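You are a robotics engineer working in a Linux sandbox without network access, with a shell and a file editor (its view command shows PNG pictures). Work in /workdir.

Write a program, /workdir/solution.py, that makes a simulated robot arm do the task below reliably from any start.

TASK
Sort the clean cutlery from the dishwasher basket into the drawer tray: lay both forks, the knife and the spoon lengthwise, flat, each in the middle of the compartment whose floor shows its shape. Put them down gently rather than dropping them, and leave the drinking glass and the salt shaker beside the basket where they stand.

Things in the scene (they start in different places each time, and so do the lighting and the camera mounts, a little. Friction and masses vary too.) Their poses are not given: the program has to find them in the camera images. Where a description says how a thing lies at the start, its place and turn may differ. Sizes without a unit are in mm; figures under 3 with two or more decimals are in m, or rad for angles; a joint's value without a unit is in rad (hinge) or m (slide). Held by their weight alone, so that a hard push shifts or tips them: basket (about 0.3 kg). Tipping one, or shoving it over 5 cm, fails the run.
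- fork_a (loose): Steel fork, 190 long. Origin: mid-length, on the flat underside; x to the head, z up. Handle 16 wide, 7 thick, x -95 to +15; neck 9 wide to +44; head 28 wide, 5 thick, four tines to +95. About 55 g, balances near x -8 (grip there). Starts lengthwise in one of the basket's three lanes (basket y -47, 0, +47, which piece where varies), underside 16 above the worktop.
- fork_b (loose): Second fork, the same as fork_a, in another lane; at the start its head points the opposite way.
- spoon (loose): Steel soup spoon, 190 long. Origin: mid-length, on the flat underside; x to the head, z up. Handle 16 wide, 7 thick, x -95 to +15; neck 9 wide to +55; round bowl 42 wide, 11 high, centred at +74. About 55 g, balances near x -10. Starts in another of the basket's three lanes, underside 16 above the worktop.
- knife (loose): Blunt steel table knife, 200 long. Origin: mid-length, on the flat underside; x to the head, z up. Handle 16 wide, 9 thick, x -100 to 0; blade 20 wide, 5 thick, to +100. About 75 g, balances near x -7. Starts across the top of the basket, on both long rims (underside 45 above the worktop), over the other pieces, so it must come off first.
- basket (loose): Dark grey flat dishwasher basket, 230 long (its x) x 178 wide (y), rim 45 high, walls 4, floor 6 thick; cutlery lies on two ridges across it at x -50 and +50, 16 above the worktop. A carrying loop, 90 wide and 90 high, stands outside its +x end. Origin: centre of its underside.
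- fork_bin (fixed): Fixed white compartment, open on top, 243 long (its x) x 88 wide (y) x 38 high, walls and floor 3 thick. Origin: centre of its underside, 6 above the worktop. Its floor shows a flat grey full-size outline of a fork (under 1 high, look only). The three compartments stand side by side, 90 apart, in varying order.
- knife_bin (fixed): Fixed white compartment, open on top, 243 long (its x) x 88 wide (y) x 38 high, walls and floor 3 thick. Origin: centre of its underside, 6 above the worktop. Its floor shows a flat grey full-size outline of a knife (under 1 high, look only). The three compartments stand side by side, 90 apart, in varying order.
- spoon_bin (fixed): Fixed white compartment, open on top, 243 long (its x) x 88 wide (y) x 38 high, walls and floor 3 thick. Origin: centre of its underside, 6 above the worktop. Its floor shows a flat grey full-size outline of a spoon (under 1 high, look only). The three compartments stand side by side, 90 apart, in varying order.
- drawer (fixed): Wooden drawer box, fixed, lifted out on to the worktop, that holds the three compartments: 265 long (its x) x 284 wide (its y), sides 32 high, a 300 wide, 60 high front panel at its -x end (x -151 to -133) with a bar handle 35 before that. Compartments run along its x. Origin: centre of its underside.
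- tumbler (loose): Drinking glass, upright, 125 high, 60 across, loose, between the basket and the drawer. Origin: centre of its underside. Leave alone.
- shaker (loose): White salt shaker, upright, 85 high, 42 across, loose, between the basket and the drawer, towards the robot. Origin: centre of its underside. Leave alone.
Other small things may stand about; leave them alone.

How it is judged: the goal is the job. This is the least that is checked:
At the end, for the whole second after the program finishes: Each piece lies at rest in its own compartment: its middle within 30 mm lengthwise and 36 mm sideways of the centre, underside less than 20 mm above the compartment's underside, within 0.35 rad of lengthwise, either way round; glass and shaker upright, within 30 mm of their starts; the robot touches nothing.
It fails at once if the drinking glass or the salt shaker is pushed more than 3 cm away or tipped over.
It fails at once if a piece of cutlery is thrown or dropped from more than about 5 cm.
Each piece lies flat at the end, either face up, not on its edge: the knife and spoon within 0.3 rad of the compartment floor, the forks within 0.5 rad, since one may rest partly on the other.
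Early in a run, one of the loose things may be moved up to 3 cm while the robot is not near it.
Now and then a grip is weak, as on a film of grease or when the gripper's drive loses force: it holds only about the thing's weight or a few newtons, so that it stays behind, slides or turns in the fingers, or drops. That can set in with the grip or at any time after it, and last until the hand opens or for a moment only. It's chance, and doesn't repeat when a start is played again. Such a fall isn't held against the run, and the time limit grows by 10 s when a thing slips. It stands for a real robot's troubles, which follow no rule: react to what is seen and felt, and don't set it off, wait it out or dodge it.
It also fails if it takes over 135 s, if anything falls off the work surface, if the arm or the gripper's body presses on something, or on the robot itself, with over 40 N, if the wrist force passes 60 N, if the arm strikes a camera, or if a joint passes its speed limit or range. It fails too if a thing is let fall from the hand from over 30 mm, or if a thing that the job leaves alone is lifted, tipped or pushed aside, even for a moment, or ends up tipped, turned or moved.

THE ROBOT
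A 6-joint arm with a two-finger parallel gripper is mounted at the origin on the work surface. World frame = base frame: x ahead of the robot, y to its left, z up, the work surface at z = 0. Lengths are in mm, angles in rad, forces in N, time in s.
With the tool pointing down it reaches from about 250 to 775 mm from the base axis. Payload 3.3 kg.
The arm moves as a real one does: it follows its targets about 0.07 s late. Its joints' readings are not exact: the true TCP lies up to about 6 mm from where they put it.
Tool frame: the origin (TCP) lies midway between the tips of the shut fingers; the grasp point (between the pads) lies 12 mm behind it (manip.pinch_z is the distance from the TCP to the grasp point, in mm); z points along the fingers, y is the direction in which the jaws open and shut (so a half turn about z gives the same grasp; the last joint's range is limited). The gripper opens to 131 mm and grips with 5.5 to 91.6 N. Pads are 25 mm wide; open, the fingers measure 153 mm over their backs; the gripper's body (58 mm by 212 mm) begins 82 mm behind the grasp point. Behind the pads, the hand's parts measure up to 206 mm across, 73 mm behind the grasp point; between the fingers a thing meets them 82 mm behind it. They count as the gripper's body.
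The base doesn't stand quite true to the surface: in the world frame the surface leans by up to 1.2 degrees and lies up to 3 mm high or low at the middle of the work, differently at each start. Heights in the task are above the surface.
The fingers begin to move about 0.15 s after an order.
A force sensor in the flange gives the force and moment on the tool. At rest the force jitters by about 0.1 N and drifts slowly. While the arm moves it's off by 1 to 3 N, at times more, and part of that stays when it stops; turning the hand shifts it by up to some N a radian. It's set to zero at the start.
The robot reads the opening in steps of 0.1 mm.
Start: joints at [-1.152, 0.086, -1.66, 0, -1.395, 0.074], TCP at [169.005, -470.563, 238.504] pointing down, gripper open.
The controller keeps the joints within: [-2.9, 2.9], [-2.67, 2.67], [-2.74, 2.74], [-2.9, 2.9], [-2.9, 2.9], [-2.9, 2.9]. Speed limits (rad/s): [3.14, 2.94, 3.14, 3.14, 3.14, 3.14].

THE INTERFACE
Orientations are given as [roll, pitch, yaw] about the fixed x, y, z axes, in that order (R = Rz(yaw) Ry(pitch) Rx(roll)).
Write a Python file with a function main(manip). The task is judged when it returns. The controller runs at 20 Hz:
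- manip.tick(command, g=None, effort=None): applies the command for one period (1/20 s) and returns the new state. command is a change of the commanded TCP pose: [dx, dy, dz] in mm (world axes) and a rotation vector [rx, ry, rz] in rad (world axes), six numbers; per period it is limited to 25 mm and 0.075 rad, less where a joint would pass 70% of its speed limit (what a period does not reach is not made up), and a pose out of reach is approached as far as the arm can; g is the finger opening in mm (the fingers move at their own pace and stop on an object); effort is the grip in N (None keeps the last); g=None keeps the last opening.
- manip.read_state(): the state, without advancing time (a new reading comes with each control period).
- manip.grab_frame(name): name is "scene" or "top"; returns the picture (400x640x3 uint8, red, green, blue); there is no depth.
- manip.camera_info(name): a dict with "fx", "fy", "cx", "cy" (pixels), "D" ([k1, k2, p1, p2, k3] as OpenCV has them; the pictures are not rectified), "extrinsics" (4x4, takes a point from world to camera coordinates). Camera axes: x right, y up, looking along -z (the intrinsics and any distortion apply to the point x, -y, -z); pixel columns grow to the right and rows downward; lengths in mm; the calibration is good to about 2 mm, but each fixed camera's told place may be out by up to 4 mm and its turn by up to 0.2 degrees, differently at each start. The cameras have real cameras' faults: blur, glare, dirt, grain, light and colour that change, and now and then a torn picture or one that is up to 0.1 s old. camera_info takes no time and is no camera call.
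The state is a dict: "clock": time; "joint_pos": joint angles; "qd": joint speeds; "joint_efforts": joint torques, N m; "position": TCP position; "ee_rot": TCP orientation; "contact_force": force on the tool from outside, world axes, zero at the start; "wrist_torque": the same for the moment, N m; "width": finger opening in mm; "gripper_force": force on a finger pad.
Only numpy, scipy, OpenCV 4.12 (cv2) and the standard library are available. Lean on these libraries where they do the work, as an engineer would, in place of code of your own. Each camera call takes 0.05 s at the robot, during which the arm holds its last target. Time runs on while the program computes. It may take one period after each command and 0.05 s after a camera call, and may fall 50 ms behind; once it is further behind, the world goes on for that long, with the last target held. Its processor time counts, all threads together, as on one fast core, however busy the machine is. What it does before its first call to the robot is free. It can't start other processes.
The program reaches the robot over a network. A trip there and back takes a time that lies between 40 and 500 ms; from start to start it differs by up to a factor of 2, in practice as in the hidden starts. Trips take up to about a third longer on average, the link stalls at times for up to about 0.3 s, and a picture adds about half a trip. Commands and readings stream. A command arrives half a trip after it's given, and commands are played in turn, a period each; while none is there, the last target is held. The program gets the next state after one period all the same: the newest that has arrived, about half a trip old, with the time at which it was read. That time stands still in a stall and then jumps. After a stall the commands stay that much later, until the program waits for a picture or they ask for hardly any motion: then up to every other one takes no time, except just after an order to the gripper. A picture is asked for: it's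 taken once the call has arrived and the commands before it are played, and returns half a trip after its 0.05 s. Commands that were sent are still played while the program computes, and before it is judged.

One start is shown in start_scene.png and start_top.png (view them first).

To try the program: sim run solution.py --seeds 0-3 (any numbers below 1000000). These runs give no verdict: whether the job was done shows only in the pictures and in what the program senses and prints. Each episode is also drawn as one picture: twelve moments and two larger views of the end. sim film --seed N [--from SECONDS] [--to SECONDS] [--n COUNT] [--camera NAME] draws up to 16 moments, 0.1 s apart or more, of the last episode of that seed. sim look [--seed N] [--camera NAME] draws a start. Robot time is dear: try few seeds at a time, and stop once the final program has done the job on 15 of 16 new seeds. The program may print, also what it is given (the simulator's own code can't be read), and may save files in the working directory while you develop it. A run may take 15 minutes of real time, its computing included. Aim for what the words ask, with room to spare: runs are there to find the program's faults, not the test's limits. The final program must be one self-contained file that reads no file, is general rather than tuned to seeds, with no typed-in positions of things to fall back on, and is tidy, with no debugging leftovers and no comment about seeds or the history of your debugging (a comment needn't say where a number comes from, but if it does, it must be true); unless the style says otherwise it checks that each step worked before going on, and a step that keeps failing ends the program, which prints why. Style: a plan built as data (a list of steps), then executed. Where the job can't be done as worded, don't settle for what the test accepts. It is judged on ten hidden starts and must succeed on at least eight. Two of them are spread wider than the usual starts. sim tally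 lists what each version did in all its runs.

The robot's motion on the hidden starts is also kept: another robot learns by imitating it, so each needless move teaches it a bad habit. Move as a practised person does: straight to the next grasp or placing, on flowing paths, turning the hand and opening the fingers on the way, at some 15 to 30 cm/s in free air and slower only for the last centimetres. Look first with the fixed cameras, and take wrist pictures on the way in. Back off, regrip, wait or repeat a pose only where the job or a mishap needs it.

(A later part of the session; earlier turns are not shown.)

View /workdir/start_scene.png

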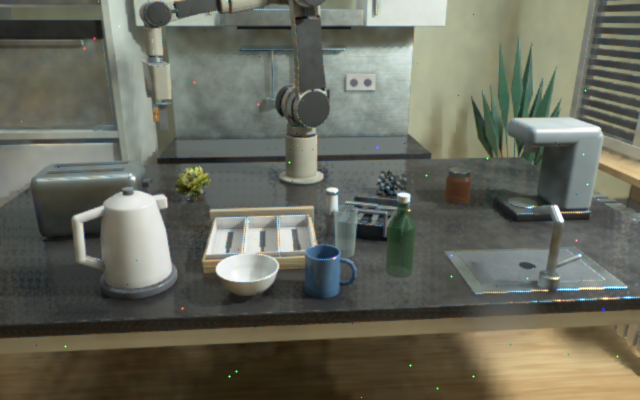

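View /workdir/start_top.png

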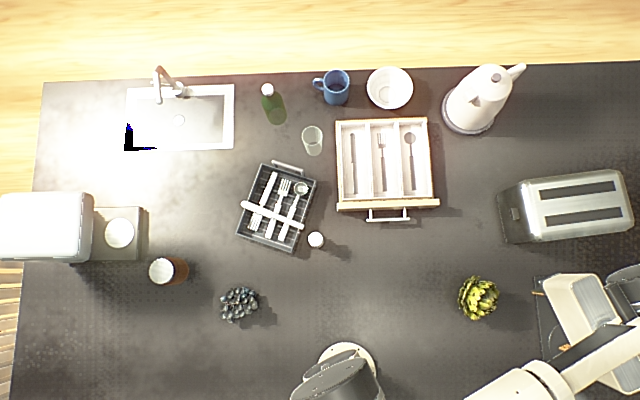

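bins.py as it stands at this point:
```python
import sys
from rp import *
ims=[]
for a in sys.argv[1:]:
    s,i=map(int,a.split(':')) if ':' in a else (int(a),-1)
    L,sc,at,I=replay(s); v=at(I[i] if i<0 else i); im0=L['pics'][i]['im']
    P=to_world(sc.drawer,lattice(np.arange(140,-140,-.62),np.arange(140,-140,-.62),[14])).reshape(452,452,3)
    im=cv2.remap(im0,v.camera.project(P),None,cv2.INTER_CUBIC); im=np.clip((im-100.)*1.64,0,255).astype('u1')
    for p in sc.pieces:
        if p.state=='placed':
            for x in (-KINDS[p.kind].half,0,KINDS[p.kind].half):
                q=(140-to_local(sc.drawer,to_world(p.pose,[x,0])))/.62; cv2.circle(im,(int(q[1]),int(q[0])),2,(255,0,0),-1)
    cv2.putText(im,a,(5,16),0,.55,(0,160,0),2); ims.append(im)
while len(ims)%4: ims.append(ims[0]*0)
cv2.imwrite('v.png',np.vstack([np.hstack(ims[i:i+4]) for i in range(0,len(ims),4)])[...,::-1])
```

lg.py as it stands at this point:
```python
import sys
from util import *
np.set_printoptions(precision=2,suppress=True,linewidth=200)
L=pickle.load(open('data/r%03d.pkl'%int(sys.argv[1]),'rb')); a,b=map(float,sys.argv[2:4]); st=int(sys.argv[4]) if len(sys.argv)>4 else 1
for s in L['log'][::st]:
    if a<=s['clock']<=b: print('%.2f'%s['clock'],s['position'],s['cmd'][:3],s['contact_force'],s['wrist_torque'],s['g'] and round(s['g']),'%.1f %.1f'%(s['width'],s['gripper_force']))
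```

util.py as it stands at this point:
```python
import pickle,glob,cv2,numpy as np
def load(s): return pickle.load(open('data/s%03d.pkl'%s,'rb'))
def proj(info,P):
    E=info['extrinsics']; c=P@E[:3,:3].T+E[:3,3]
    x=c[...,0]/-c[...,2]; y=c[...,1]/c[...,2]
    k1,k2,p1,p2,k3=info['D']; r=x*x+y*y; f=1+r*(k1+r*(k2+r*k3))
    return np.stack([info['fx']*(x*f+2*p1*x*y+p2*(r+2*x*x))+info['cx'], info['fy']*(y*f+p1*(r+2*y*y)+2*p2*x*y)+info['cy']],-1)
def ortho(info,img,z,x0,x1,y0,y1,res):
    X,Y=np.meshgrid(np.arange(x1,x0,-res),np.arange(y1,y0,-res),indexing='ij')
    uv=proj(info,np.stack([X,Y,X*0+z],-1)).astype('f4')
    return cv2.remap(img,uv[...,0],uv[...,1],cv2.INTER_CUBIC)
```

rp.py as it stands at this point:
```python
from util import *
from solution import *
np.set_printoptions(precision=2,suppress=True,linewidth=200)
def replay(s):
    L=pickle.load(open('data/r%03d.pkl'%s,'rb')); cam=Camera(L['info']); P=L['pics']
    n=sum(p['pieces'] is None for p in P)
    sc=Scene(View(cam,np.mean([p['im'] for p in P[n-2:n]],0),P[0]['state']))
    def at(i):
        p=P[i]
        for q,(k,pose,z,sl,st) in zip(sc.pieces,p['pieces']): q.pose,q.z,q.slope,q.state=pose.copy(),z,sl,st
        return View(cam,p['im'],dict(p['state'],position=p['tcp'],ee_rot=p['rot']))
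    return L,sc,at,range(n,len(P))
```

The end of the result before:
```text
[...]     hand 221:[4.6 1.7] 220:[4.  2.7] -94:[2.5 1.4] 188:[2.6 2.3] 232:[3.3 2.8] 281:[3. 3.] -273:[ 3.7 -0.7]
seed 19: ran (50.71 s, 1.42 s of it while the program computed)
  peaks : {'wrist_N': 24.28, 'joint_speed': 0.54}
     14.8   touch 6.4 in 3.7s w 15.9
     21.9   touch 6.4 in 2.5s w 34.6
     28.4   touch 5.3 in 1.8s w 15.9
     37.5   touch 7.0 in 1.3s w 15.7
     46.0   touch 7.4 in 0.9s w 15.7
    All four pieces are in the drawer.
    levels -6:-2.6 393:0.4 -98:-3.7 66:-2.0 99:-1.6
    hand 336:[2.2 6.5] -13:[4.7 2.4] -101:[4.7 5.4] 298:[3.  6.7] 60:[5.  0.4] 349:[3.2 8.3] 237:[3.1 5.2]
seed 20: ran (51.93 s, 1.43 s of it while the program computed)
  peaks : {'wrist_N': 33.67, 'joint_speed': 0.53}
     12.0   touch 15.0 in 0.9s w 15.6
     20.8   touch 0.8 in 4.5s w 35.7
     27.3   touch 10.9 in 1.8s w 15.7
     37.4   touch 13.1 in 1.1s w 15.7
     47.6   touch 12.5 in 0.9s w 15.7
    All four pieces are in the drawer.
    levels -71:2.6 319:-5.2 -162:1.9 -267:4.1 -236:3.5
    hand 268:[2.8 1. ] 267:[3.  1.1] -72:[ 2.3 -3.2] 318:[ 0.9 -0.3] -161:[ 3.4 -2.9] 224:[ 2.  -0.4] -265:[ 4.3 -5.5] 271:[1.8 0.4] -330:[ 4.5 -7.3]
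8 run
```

```bash
cd /workdir; python3 bins.py 13:9 13 14:9 14 15:9 15 16:9 16 17:9 17 18:9 18 19:9 19 20:9 20; python3 lg.py 18 36.5 43.4 3; cat > pk.py <<'E'
import sys
from util import *
for s in map(int,sys.argv[1:]):
    L=pickle.load(open('data/r%03d.pkl'%s,'rb')); F=np.array([x['contact_force'][2] for x in L['log']]); t=np.array([x['clock'] for x in L['log']])
    G=np.array([x['gripper_force'] for x in L['log']]); W=np.array([x['width'] for x in L['log']]); Z=np.array([x['position'][2] for x in L['log']])
    print(s,[(float(round(t[i],1)),round(F[i])) for i in range(1,len(F)-1) if F[i]>8 and i==max(0,i-25)+F[max(0,i-25):i+25].argmax()], 'secs>8N',round((F>8).sum()/20,1),'weak',t[(G<12)&(W<18)&(W>4)&(Z>55)][:1])
E
python3 pk.py 13 14 15 16 17 18 19 20
```

View /workdir/v.png

```text
36.57 [534.08  60.84 179.02] [-4.79 13.1   0.  ] [ 1.5  -4.3   0.35] [-0.13 -0.02  0.06] 36 36.0 0.0
36.73 [519.33 101.54 178.76] [-4.74 12.97 -1.89] [ 0.2  -2.93 -0.1 ] [-0.03  0.03  0.08] 36 36.0 0.0
36.88 [504.99 141.17 178.91] [-4.08 11.15 -6.48] [ 0.59 -4.   -0.01] [-0.04  0.02  0.06] 36 36.0 0.0
37.01 [492.34 176.26 178.89] [ -2.46   6.73 -10.99] [ 0.21 -4.16  0.7 ] [-0.04  0.01  0.07] 36 36.0 0.0
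37.17 [478.49 218.   176.96] [ -0.78   2.12 -13.59] [ 0.2  -3.    1.77] [-0.03  0.02  0.06] 36 36.0 0.0
37.32 [466.88 252.58 160.02] [ 0.    0.   -9.56] [ 0.05 -3.01  2.  ] [0.05 0.05 0.06] 36 36.0 0.0
37.48 [459.15 274.91 125.53] [ 0.    0.   -5.45] [ 0.62 -2.09  1.29] [0.06 0.05 0.06] 36 36.0 0.0
37.59 [456.54 281.13  93.63] [ 0.    0.   -2.99] [ 0.14 -1.92  0.19] [0.05 0.04 0.07] 36 36.0 0.0
37.77 [455.42 281.16  54.76] [ 0.    0.   -1.61] [ 0.27 -3.62 -0.61] [-0.04  0.02  0.05] 36 36.0 0.0
37.91 [455.63 281.3   38.48] [ 0.   0.  -0.5] [-0.28 -3.17 -0.47] [-0.02  0.01  0.04] 36 36.0 0.0
38.06 [454.44 280.93  26.43] [ 0.   0.  -0.5] [ 0.28 -3.05  0.23] [-0.04  0.02  0.04] 36 36.0 0.0
38.19 [453.69 281.04  20.47] [0. 0. 0.] [ 0.5  -2.79 -0.37] [-0.03  0.02  0.04] None 36.0 0.0
39.01 [453.27 280.9   15.54] [0.   0.   1.83] [ 0.46 -3.03  0.18] [0.01 0.04 0.05] None 15.7 18.0
39.13 [453.34 280.81  15.51] [0.   0.   6.51] [ 0.26 -2.88  3.15] [0.05 0.08 0.04] None 15.7 18.0
39.23 [453.34 280.81  15.51] [ 0.    0.   10.99] [ 0.26 -2.93  3.7 ] [0.06 0.09 0.05] None 15.7 18.0
39.46 [449.52 278.06  23.08] [ 0.68 -1.98 13.78] [-0.69 -3.63 -1.58] [-0.11  0.11  0.06] None 15.7 18.0
39.59 [451.29 279.32  38.87] [ 2.26 -6.57 11.2 ] [ 0.74 -3.22 -1.95] [-0.02  0.01  0.04] None 15.7 18.0
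39.70 [451.31 279.33  61.09] [  3.77 -10.95   6.64] [ 0.74 -3.35 -1.72] [-0.04  0.01  0.05] None 15.7 18.0
39.90 [453.55 275.89 116.25] [  4.49 -13.04   2.07] [ 1.16 -2.2   0.12] [0.07 0.04 0.06] None 15.7 18.0
40.04 [460.59 258.28 148.88] [  4.54 -13.19   0.  ] [ 1.37 -2.44  0.71] [0.03 0.03 0.04] None 15.7 18.0
40.20 [472.72 223.87 169.58] [  4.54 -13.19   0.  ] [ 0.24 -3.68  0.06] [-0.    0.02  0.06] None 15.7 18.0
40.35 [486.69 184.57 175.83] [  4.54 -13.19   0.  ] [ 0.51 -2.35 -0.28] [-0.04  0.02  0.05] None 15.7 18.0
40.51 [500.83 142.4  176.4 ] [  4.54 -13.19   0.  ] [ 0.15 -3.41 -0.95] [-0.03  0.03  0.05] None 15.7 18.0
40.67 [515.69 100.75 178.18] [  4.54 -13.19   0.  ] [ 0.57 -2.58 -0.69] [-0.04  0.03  0.06] None 15.7 18.0
40.81 [526.7   69.19 178.05] [  4.54 -13.19   0.  ] [-0.   -2.06 -1.08] [0.09 0.07 0.06] None 15.7 18.0
40.93 [537.9   37.29 178.26] [  4.54 -13.18  -0.2 ] [ 0.8  -3.05 -0.43] [-0.03  0.02  0.05] None 15.4 18.0
41.12 [554.92 -11.31 178.31] [  4.37 -12.7   -3.72] [ 0.95 -3.16 -0.34] [-0.01  0.04  0.07] None 15.4 18.0
41.25 [567.21 -46.46 178.4 ] [ 3.16 -9.18 -8.39] [ 0.56 -2.79 -1.04] [-0.04  0.02  0.05] None 15.4 18.0
41.40 [581.28 -85.96 177.81] [  1.65  -4.78 -12.93] [ 1.06 -2.88  0.09] [-0.02  0.03  0.06] None 15.4 18.0
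41.54 [ 593.08 -122.06  169.84] [  0.2   -0.59 -12.52] [ 0.24 -3.47  0.63] [-0.08  0.03  0.07] None 15.4 18.0
41.71 [ 604.24 -155.02  143.36] [ 0.    0.   -8.07] [ 1.26 -4.2  -0.05] [-0.1  -0.01  0.07] None 15.4 18.0
41.79 [ 608.48 -165.34  124.52] [-0.11  1.09 -4.31] [ 0.96 -4.51  0.13] [-0.11  0.03  0.06] None 15.4 18.0
42.01 [ 612.7  -173.55   69.53] [-0.08  0.82 -2.34] [ 0.77 -3.84 -1.78] [0.01 0.02 0.07] None 15.4 18.0
42.17 [ 612.23 -173.44   42.38] [-0.03  0.25 -1.29] [ 0.47 -3.82 -0.84] [-0.02  0.02  0.06] None 15.4 18.0
42.29 [ 611.53 -173.28   29.22] [-0.    0.03 -0.5 ] [ 0.73 -3.8  -1.12] [-0.01  0.03  0.07] None 15.4 18.0
42.42 [ 610.01 -172.94   20.95] [ 0.    0.   -0.31] [ 0.99 -3.93 -0.74] [-0.02  0.03  0.06] None 15.4 18.0
42.61 [ 609.78 -171.65   14.93] [ 0.    0.   -0.31] [ 1.02 -3.65 -0.81] [-0.02  0.01  0.07] None 15.4 18.0
42.77 [ 609.89 -171.01   13.34] [0.   0.   5.92] [-1.56 -5.1  10.46] [-0.32  0.46  0.04] None 15.4 18.0
42.87 [ 610.15 -170.95   13.34] [0. 0. 0.] [-2.36 -4.08 11.11] [-0.07  0.58  0.06] 16 15.4 18.0
43.07 [ 610.28 -170.94   13.23] [0. 0. 0.] [-5.45 -3.2  22.11] [0.06 1.22 0.06] None 15.4 18.1
43.20 [ 610.41 -170.92   13.45] [0. 0. 0.] [ 0.1  -4.22  3.25] [-0.09  0.07  0.08] None 15.4 18.0
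43.36 [ 609.91 -170.43   13.44] [0. 0. 0.] [ 1.29 -4.33  3.48] [-0.12 -0.18  0.07] None 15.6 10.0
13 [(15.8, 17), (23.6, 15), (29.2, 16), (40.5, 24), (50.2, 17)] secs>8N 3.1 weak []
14 [(12.7, 19), (20.9, 17), (26.0, 16), (34.3, 23), (42.8, 19)] secs>8N 2.9 weak []
15 [(13.8, 17), (19.3, 20), (25.5, 18), (34.5, 14), (43.9, 20)] secs>8N 2.0 weak []
16 [(13.4, 21), (19.4, 21), (24.8, 19), (33.4, 18), (41.5, 18)] secs>8N 2.8 weak []
17 [(16.8, 18), (23.2, 20), (29.8, 20), (40.6, 17), (52.6, 20)] secs>8N 3.0 weak [9.8333]
18 [(13.1, 17), (19.8, 21), (24.4, 15), (33.7, 17), (43.1, 22)] secs>8N 3.2 weak [40.8583]
19 [(15.2, 20), (22.2, 15), (28.8, 23), (37.8, 24), (46.4, 17)] secs>8N 2.2 weak []
20 [(12.3, 17), (21.1, 17), (28.6, 26), (37.7, 19), (47.9, 16)] secs>8N 2.4 weak []
```

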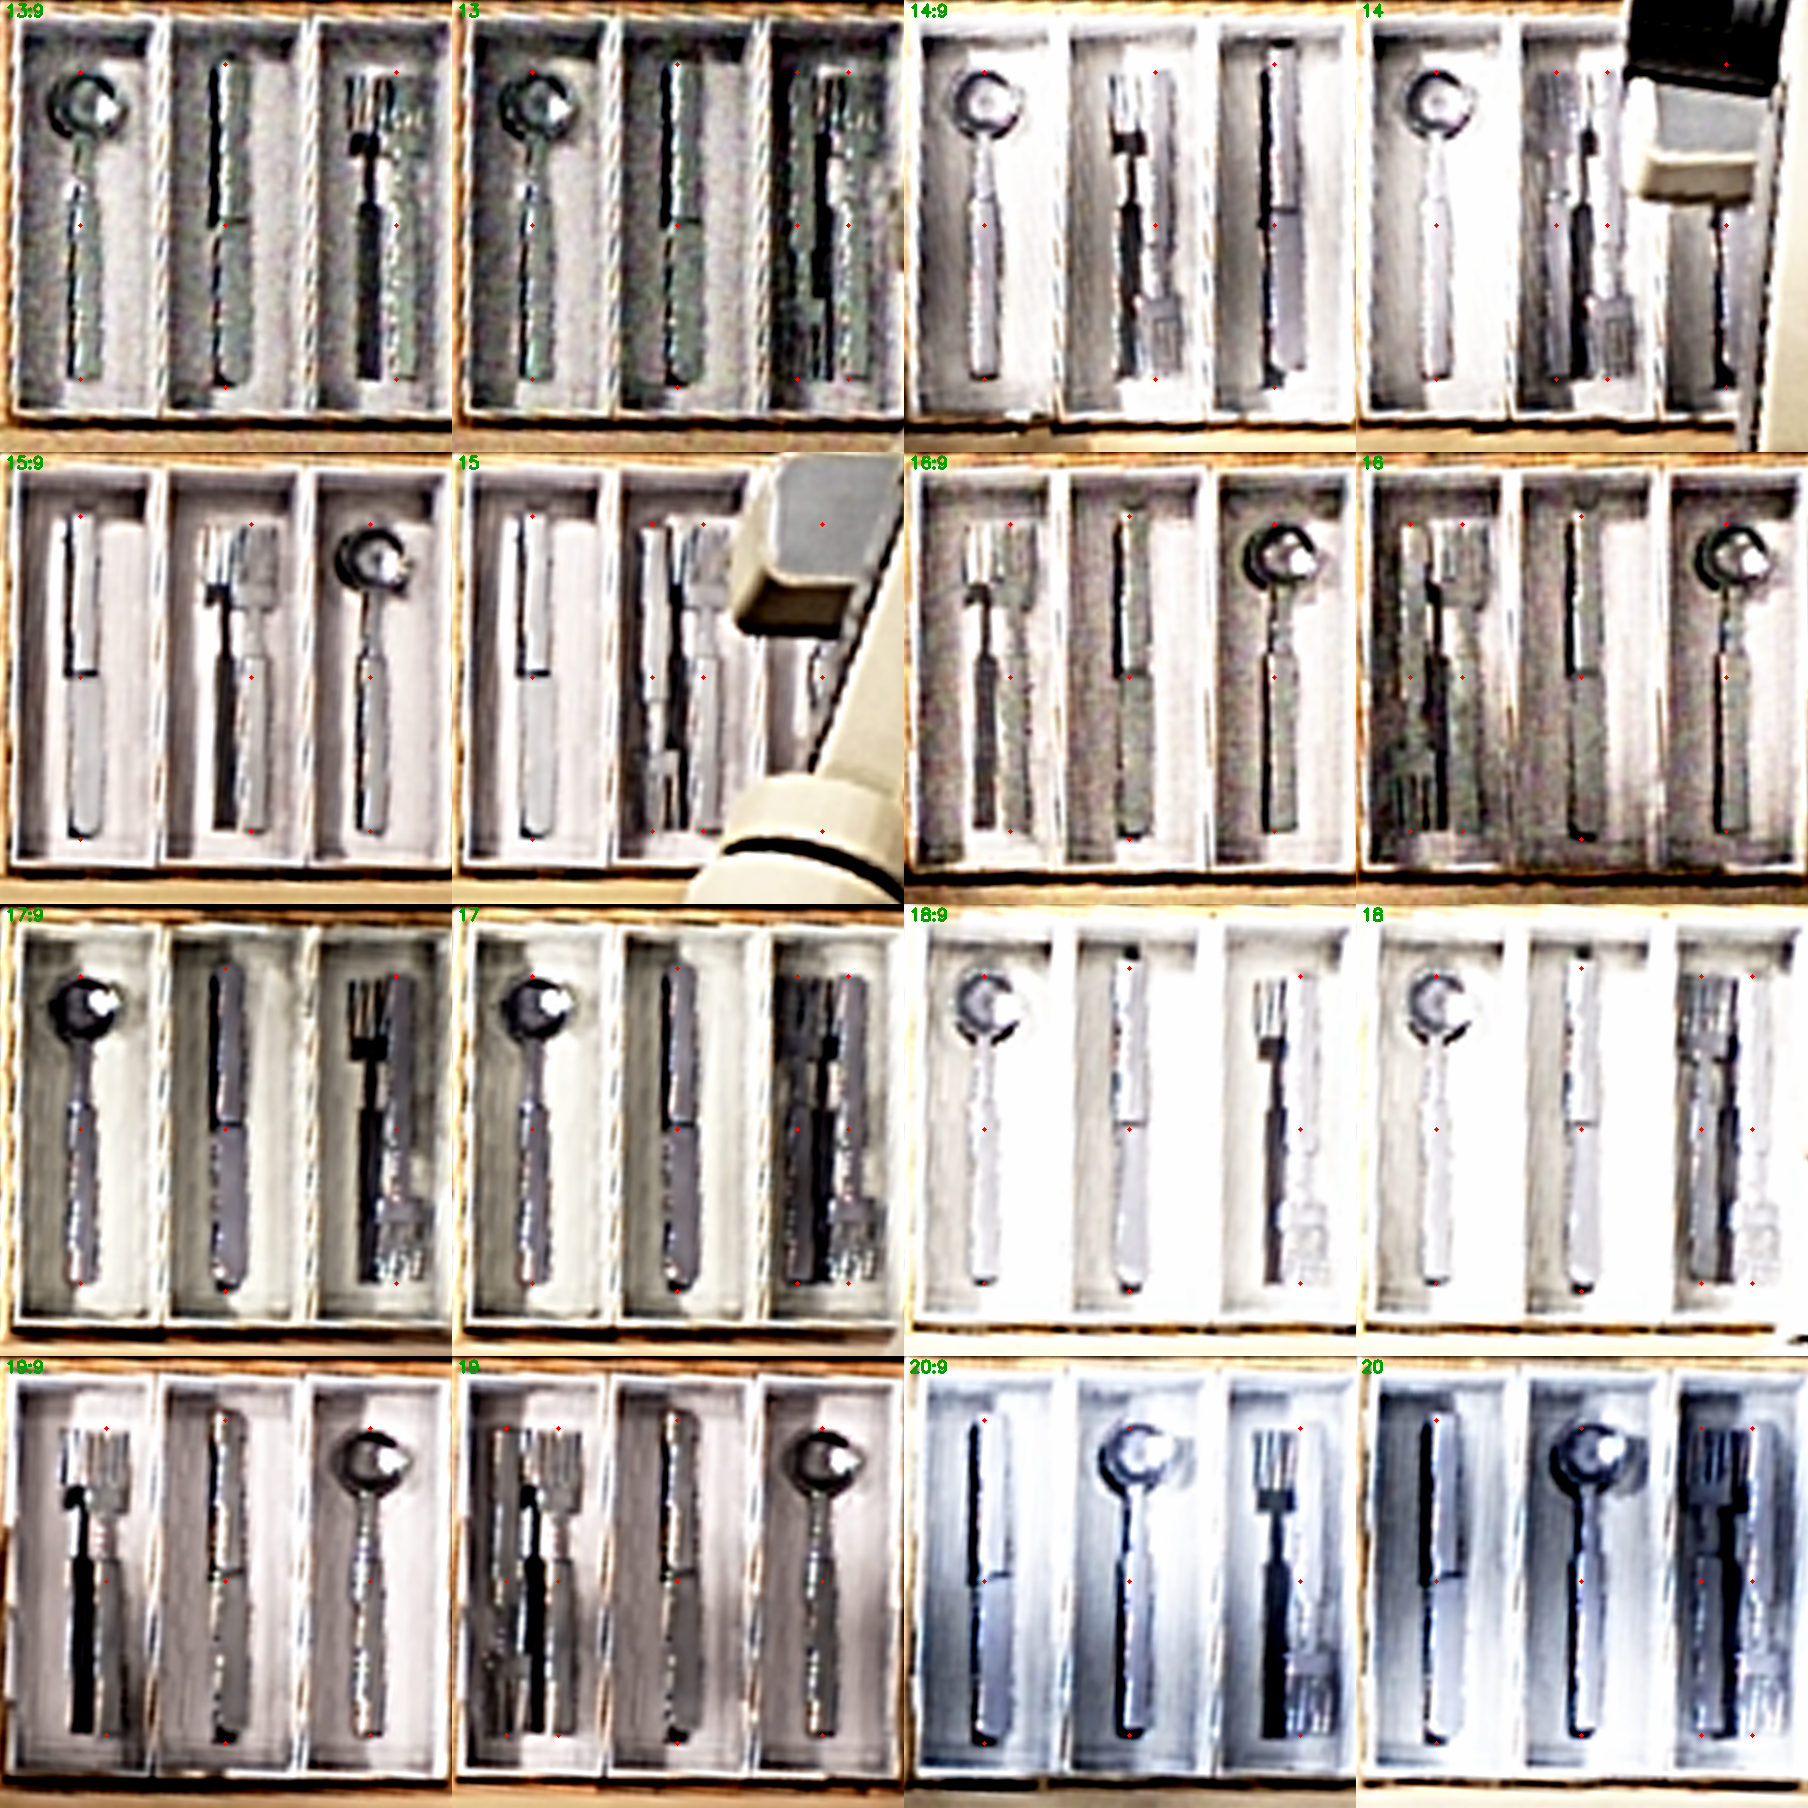

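```bash
cd /workdir; sim tally; python3 lg.py 14 6 13.5 4; cat > t13.py <<'E'
from rp import *
ims=[]
for s in (14,19,15):
    L,sc,at,I=replay(s); k=sc.pieces[0]; p0=k.pose.copy()
    for i in (1,I[0],I[1]):
        v=at(max(i,2)); P=to_world(p0,lattice(np.arange(-40,40,.45),[0],[52])[:,None]*[0,0,1]+np.stack(np.meshgrid(np.arange(-130,130,.45),np.arange(40,-40,-.45),[0]),-1)[:,:,0])
        im=cv2.remap(L['pics'][i]['im'],v.camera.project(P),None,cv2.INTER_CUBIC)
        for x in (-100,0,100): cv2.line(im,(int((x+130)/.45),60),(int((x+130)/.45),118),(255,0,0),1)
        ims.append(im)
cv2.imwrite('v.png',np.vstack([np.hstack(ims[i:i+3]) for i in range(0,9,3)])[...,::-1])
E
python3 t13.py
```

View /workdir/v.png

```text
version 1, probe.py: 2 runs, on seeds 0-1; peak wrist force 0 N, highest fall 0 mm, largest shift of a thing to be left alone 0 mm
version 2, probe.py: 16 runs, on seeds 2-17; peak wrist force 0 N, highest fall 0 mm, largest shift of a thing to be left alone 0 mm
version 3, exp1.py: 1 runs, on seeds 7; peak wrist force 29 N, highest fall 0 mm, largest shift of a thing to be left alone 0 mm
version 4, probe2.py: 8 runs, on seeds 18-25; peak wrist force 0 N, highest fall 0 mm, largest shift of a thing to be left alone 0 mm
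version 5, dbg.py: 2 runs, on seeds 0-1; peak wrist force 16 N, highest fall 1 mm, largest shift of a thing to be left alone 0 mm
version 6, dbg.py: 3 runs, on seeds 1-3; peak wrist force 20 N, highest fall 2 mm, largest shift of a thing to be left alone 0 mm
version 7, dbg.py: 4 runs, on seeds 4-7; peak wrist force 28 N, highest fall 1 mm, largest shift of a thing to be left alone 2 mm
version 8, dbg.py: 4 runs, on seeds 8-11; peak wrist force 68 N, highest fall 144 mm, largest shift of a thing to be left alone 5 mm
version 9, dbg.py: 4 runs, on seeds 9-12; peak wrist force 42 N, highest fall 118 mm, largest shift of a thing to be left alone 1 mm
version 10, dbg.py: 8 runs, on seeds 13-20; peak wrist force 34 N, highest fall 0 mm, largest shift of a thing to be left alone 0 mm
The program as it stands hasn't run.
6.17 [551.36 234.94  79.23] [ 0.    0.   -1.96] [ 0.79  1.02 -2.82] [-0.01 -0.01  0.01] 50 50.0 0.0
6.38 [552.26 235.4   61.07] [ 0.   0.  -0.5] [ 0.02  0.15 -0.56] [-0.01 -0.01  0.  ] 50 50.0 0.0
6.58 [551.71 235.13  50.49] [0. 0. 0.] [0.09 0.2  0.07] [-0.03  0.02 -0.01] 0 50.0 0.0
7.33 [552.01 234.66  44.63] [0.   0.   1.23] [-0.16  0.01  6.46] [ 0.09  0.01 -0.05] None 15.6 24.9
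7.53 [552.01 234.66  44.63] [0.   0.   6.56] [-0.19 -0.    6.6 ] [ 0.09  0.02 -0.05] None 15.6 24.9
7.72 [551.77 234.56  44.8 ] [ 0.    0.   12.55] [ 0.77  0.82 -0.88] [ 0.15 -0.09 -0.01] None 15.6 24.5
7.92 [549.23 233.27  62.35] [-0.07 -4.42  8.34] [-0.17  0.52 -2.73] [-0.01 -0.03  0.  ] None 15.6 23.4
8.10 [550.63 233.96 103.25] [ -0.2  -13.15   4.28] [ 0.23  0.33 -1.52] [-0.03  0.02  0.01] None 15.6 23.4
8.25 [552.21 231.51 137.73] [ -0.21 -13.93   0.51] [ 0.34  1.77 -0.57] [0.1 0.  0. ] None 15.6 23.4
8.50 [554.54 197.55 169.42] [ -0.17 -11.67   0.  ] [0.62 3.52 0.07] [ 0.25 -0.01  0.  ] None 15.6 23.4
8.72 [552.73 140.27 177.17] [ -0.17 -11.3    0.  ] [ 0.83 -0.3  -0.74] [-0.06  0.02 -0.  ] None 15.6 23.4
8.93 [549.73  86.3  177.44] [ -0.19 -12.42   0.  ] [-0.08 -0.27 -0.62] [-0.04  0.05 -0.  ] None 15.6 23.4
9.08 [549.25  50.32 177.31] [ -0.21 -13.89  -1.6 ] [-0.26  1.12 -1.64] [-0.01  0.01 -0.01] None 15.6 23.4
9.30 [548.51   0.16 177.36] [ -0.16 -10.7   -7.65] [-0.23  1.35 -0.87] [-0.    0.01 -0.02] None 15.6 23.4
9.53 [545.76 -62.56 176.38] [ -0.06  -4.26 -13.31] [ 0.62  0.77 -0.39] [-0.04  0.05 -0.01] None 15.6 23.4
9.69 [ 545.63 -102.56  165.19] [ 0.    0.   -9.67] [ 0.46 -3.29 -1.88] [-0.37  0.03 -0.03] None 15.6 23.4
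9.91 [ 549.18 -135.67  134.13] [ 0.   0.  -4.5] [-0.64 -0.46 -0.09] [-0.12  0.02 -0.  ] None 15.6 23.4
10.12 [ 547.29 -147.28   76.55] [ 0.    0.   -2.03] [ 0.6  -1.14 -1.59] [-0.04  0.04 -0.02] None 15.6 23.4
10.33 [ 547.24 -147.26   43.3 ] [ 0.   0.  -0.5] [ 0.96 -0.02 -1.35] [-0.01  0.01 -0.01] None 15.6 23.4
10.53 [ 546.6  -147.13   27.96] [ 0.    0.   -0.27] [ 0.72  0.12 -0.69] [ 0.    0.01 -0.01] None 15.6 23.4
10.73 [ 546.2  -147.04   20.51] [ 0.    0.   -0.27] [ 0.76  0.11 -1.23] [-0.02  0.03  0.01] None 15.6 23.4
10.92 [ 546.13 -146.79   18.29] [ 0.    0.   -0.27] [ 0.69  0.51 -0.29] [ 0.    0.02 -0.02] None 15.6 23.4
11.12 [ 546.02 -146.54   16.86] [ 0.    0.   -0.07] [ 0.7   0.29 -0.63] [-0.01  0.03 -0.01] None 15.6 23.4
11.32 [ 546.09 -145.94   15.59] [ 0.    0.   -0.27] [ 0.2   0.18 -0.62] [-0.    0.01 -0.03] None 15.6 23.4
11.48 [ 546.04 -145.78   15.06] [ 0.    0.   -0.04] [ 0.6   0.08 -0.81] [-0.02  0.04 -0.01] None 15.6 23.4
11.70 [ 546.08 -145.76   14.23] [ 0.    0.   -0.23] [ 0.79  0.26 -0.48] [-0.01  0.04  0.  ] None 15.6 23.7
11.90 [ 546.16 -145.77   13.29] [ 0.    0.   -0.26] [0.85 0.13 0.33] [-0.01  0.08 -0.02] None 15.6 24.6
12.08 [ 546.22 -145.78   12.57] [ 0.    0.   -0.06] [ 0.9  -0.05  1.  ] [ 0.01  0.12 -0.03] None 15.6 25.4
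12.33 [ 546.29 -145.79   11.66] [ 0.    0.   -0.27] [0.46 1.86 8.8 ] [ 0.3   0.33 -0.01] None 15.6 26.9
12.53 [ 546.29 -145.78   11.64] [0. 0. 0.] [-0.81  2.42 10.8 ] [ 0.42  0.56 -0.  ] 16 15.7 27.0
12.73 [ 546.31 -145.74   11.57] [0. 0. 0.] [-2.7   1.47 18.98] [ 0.16  0.97 -0.02] None 15.7 27.5
```

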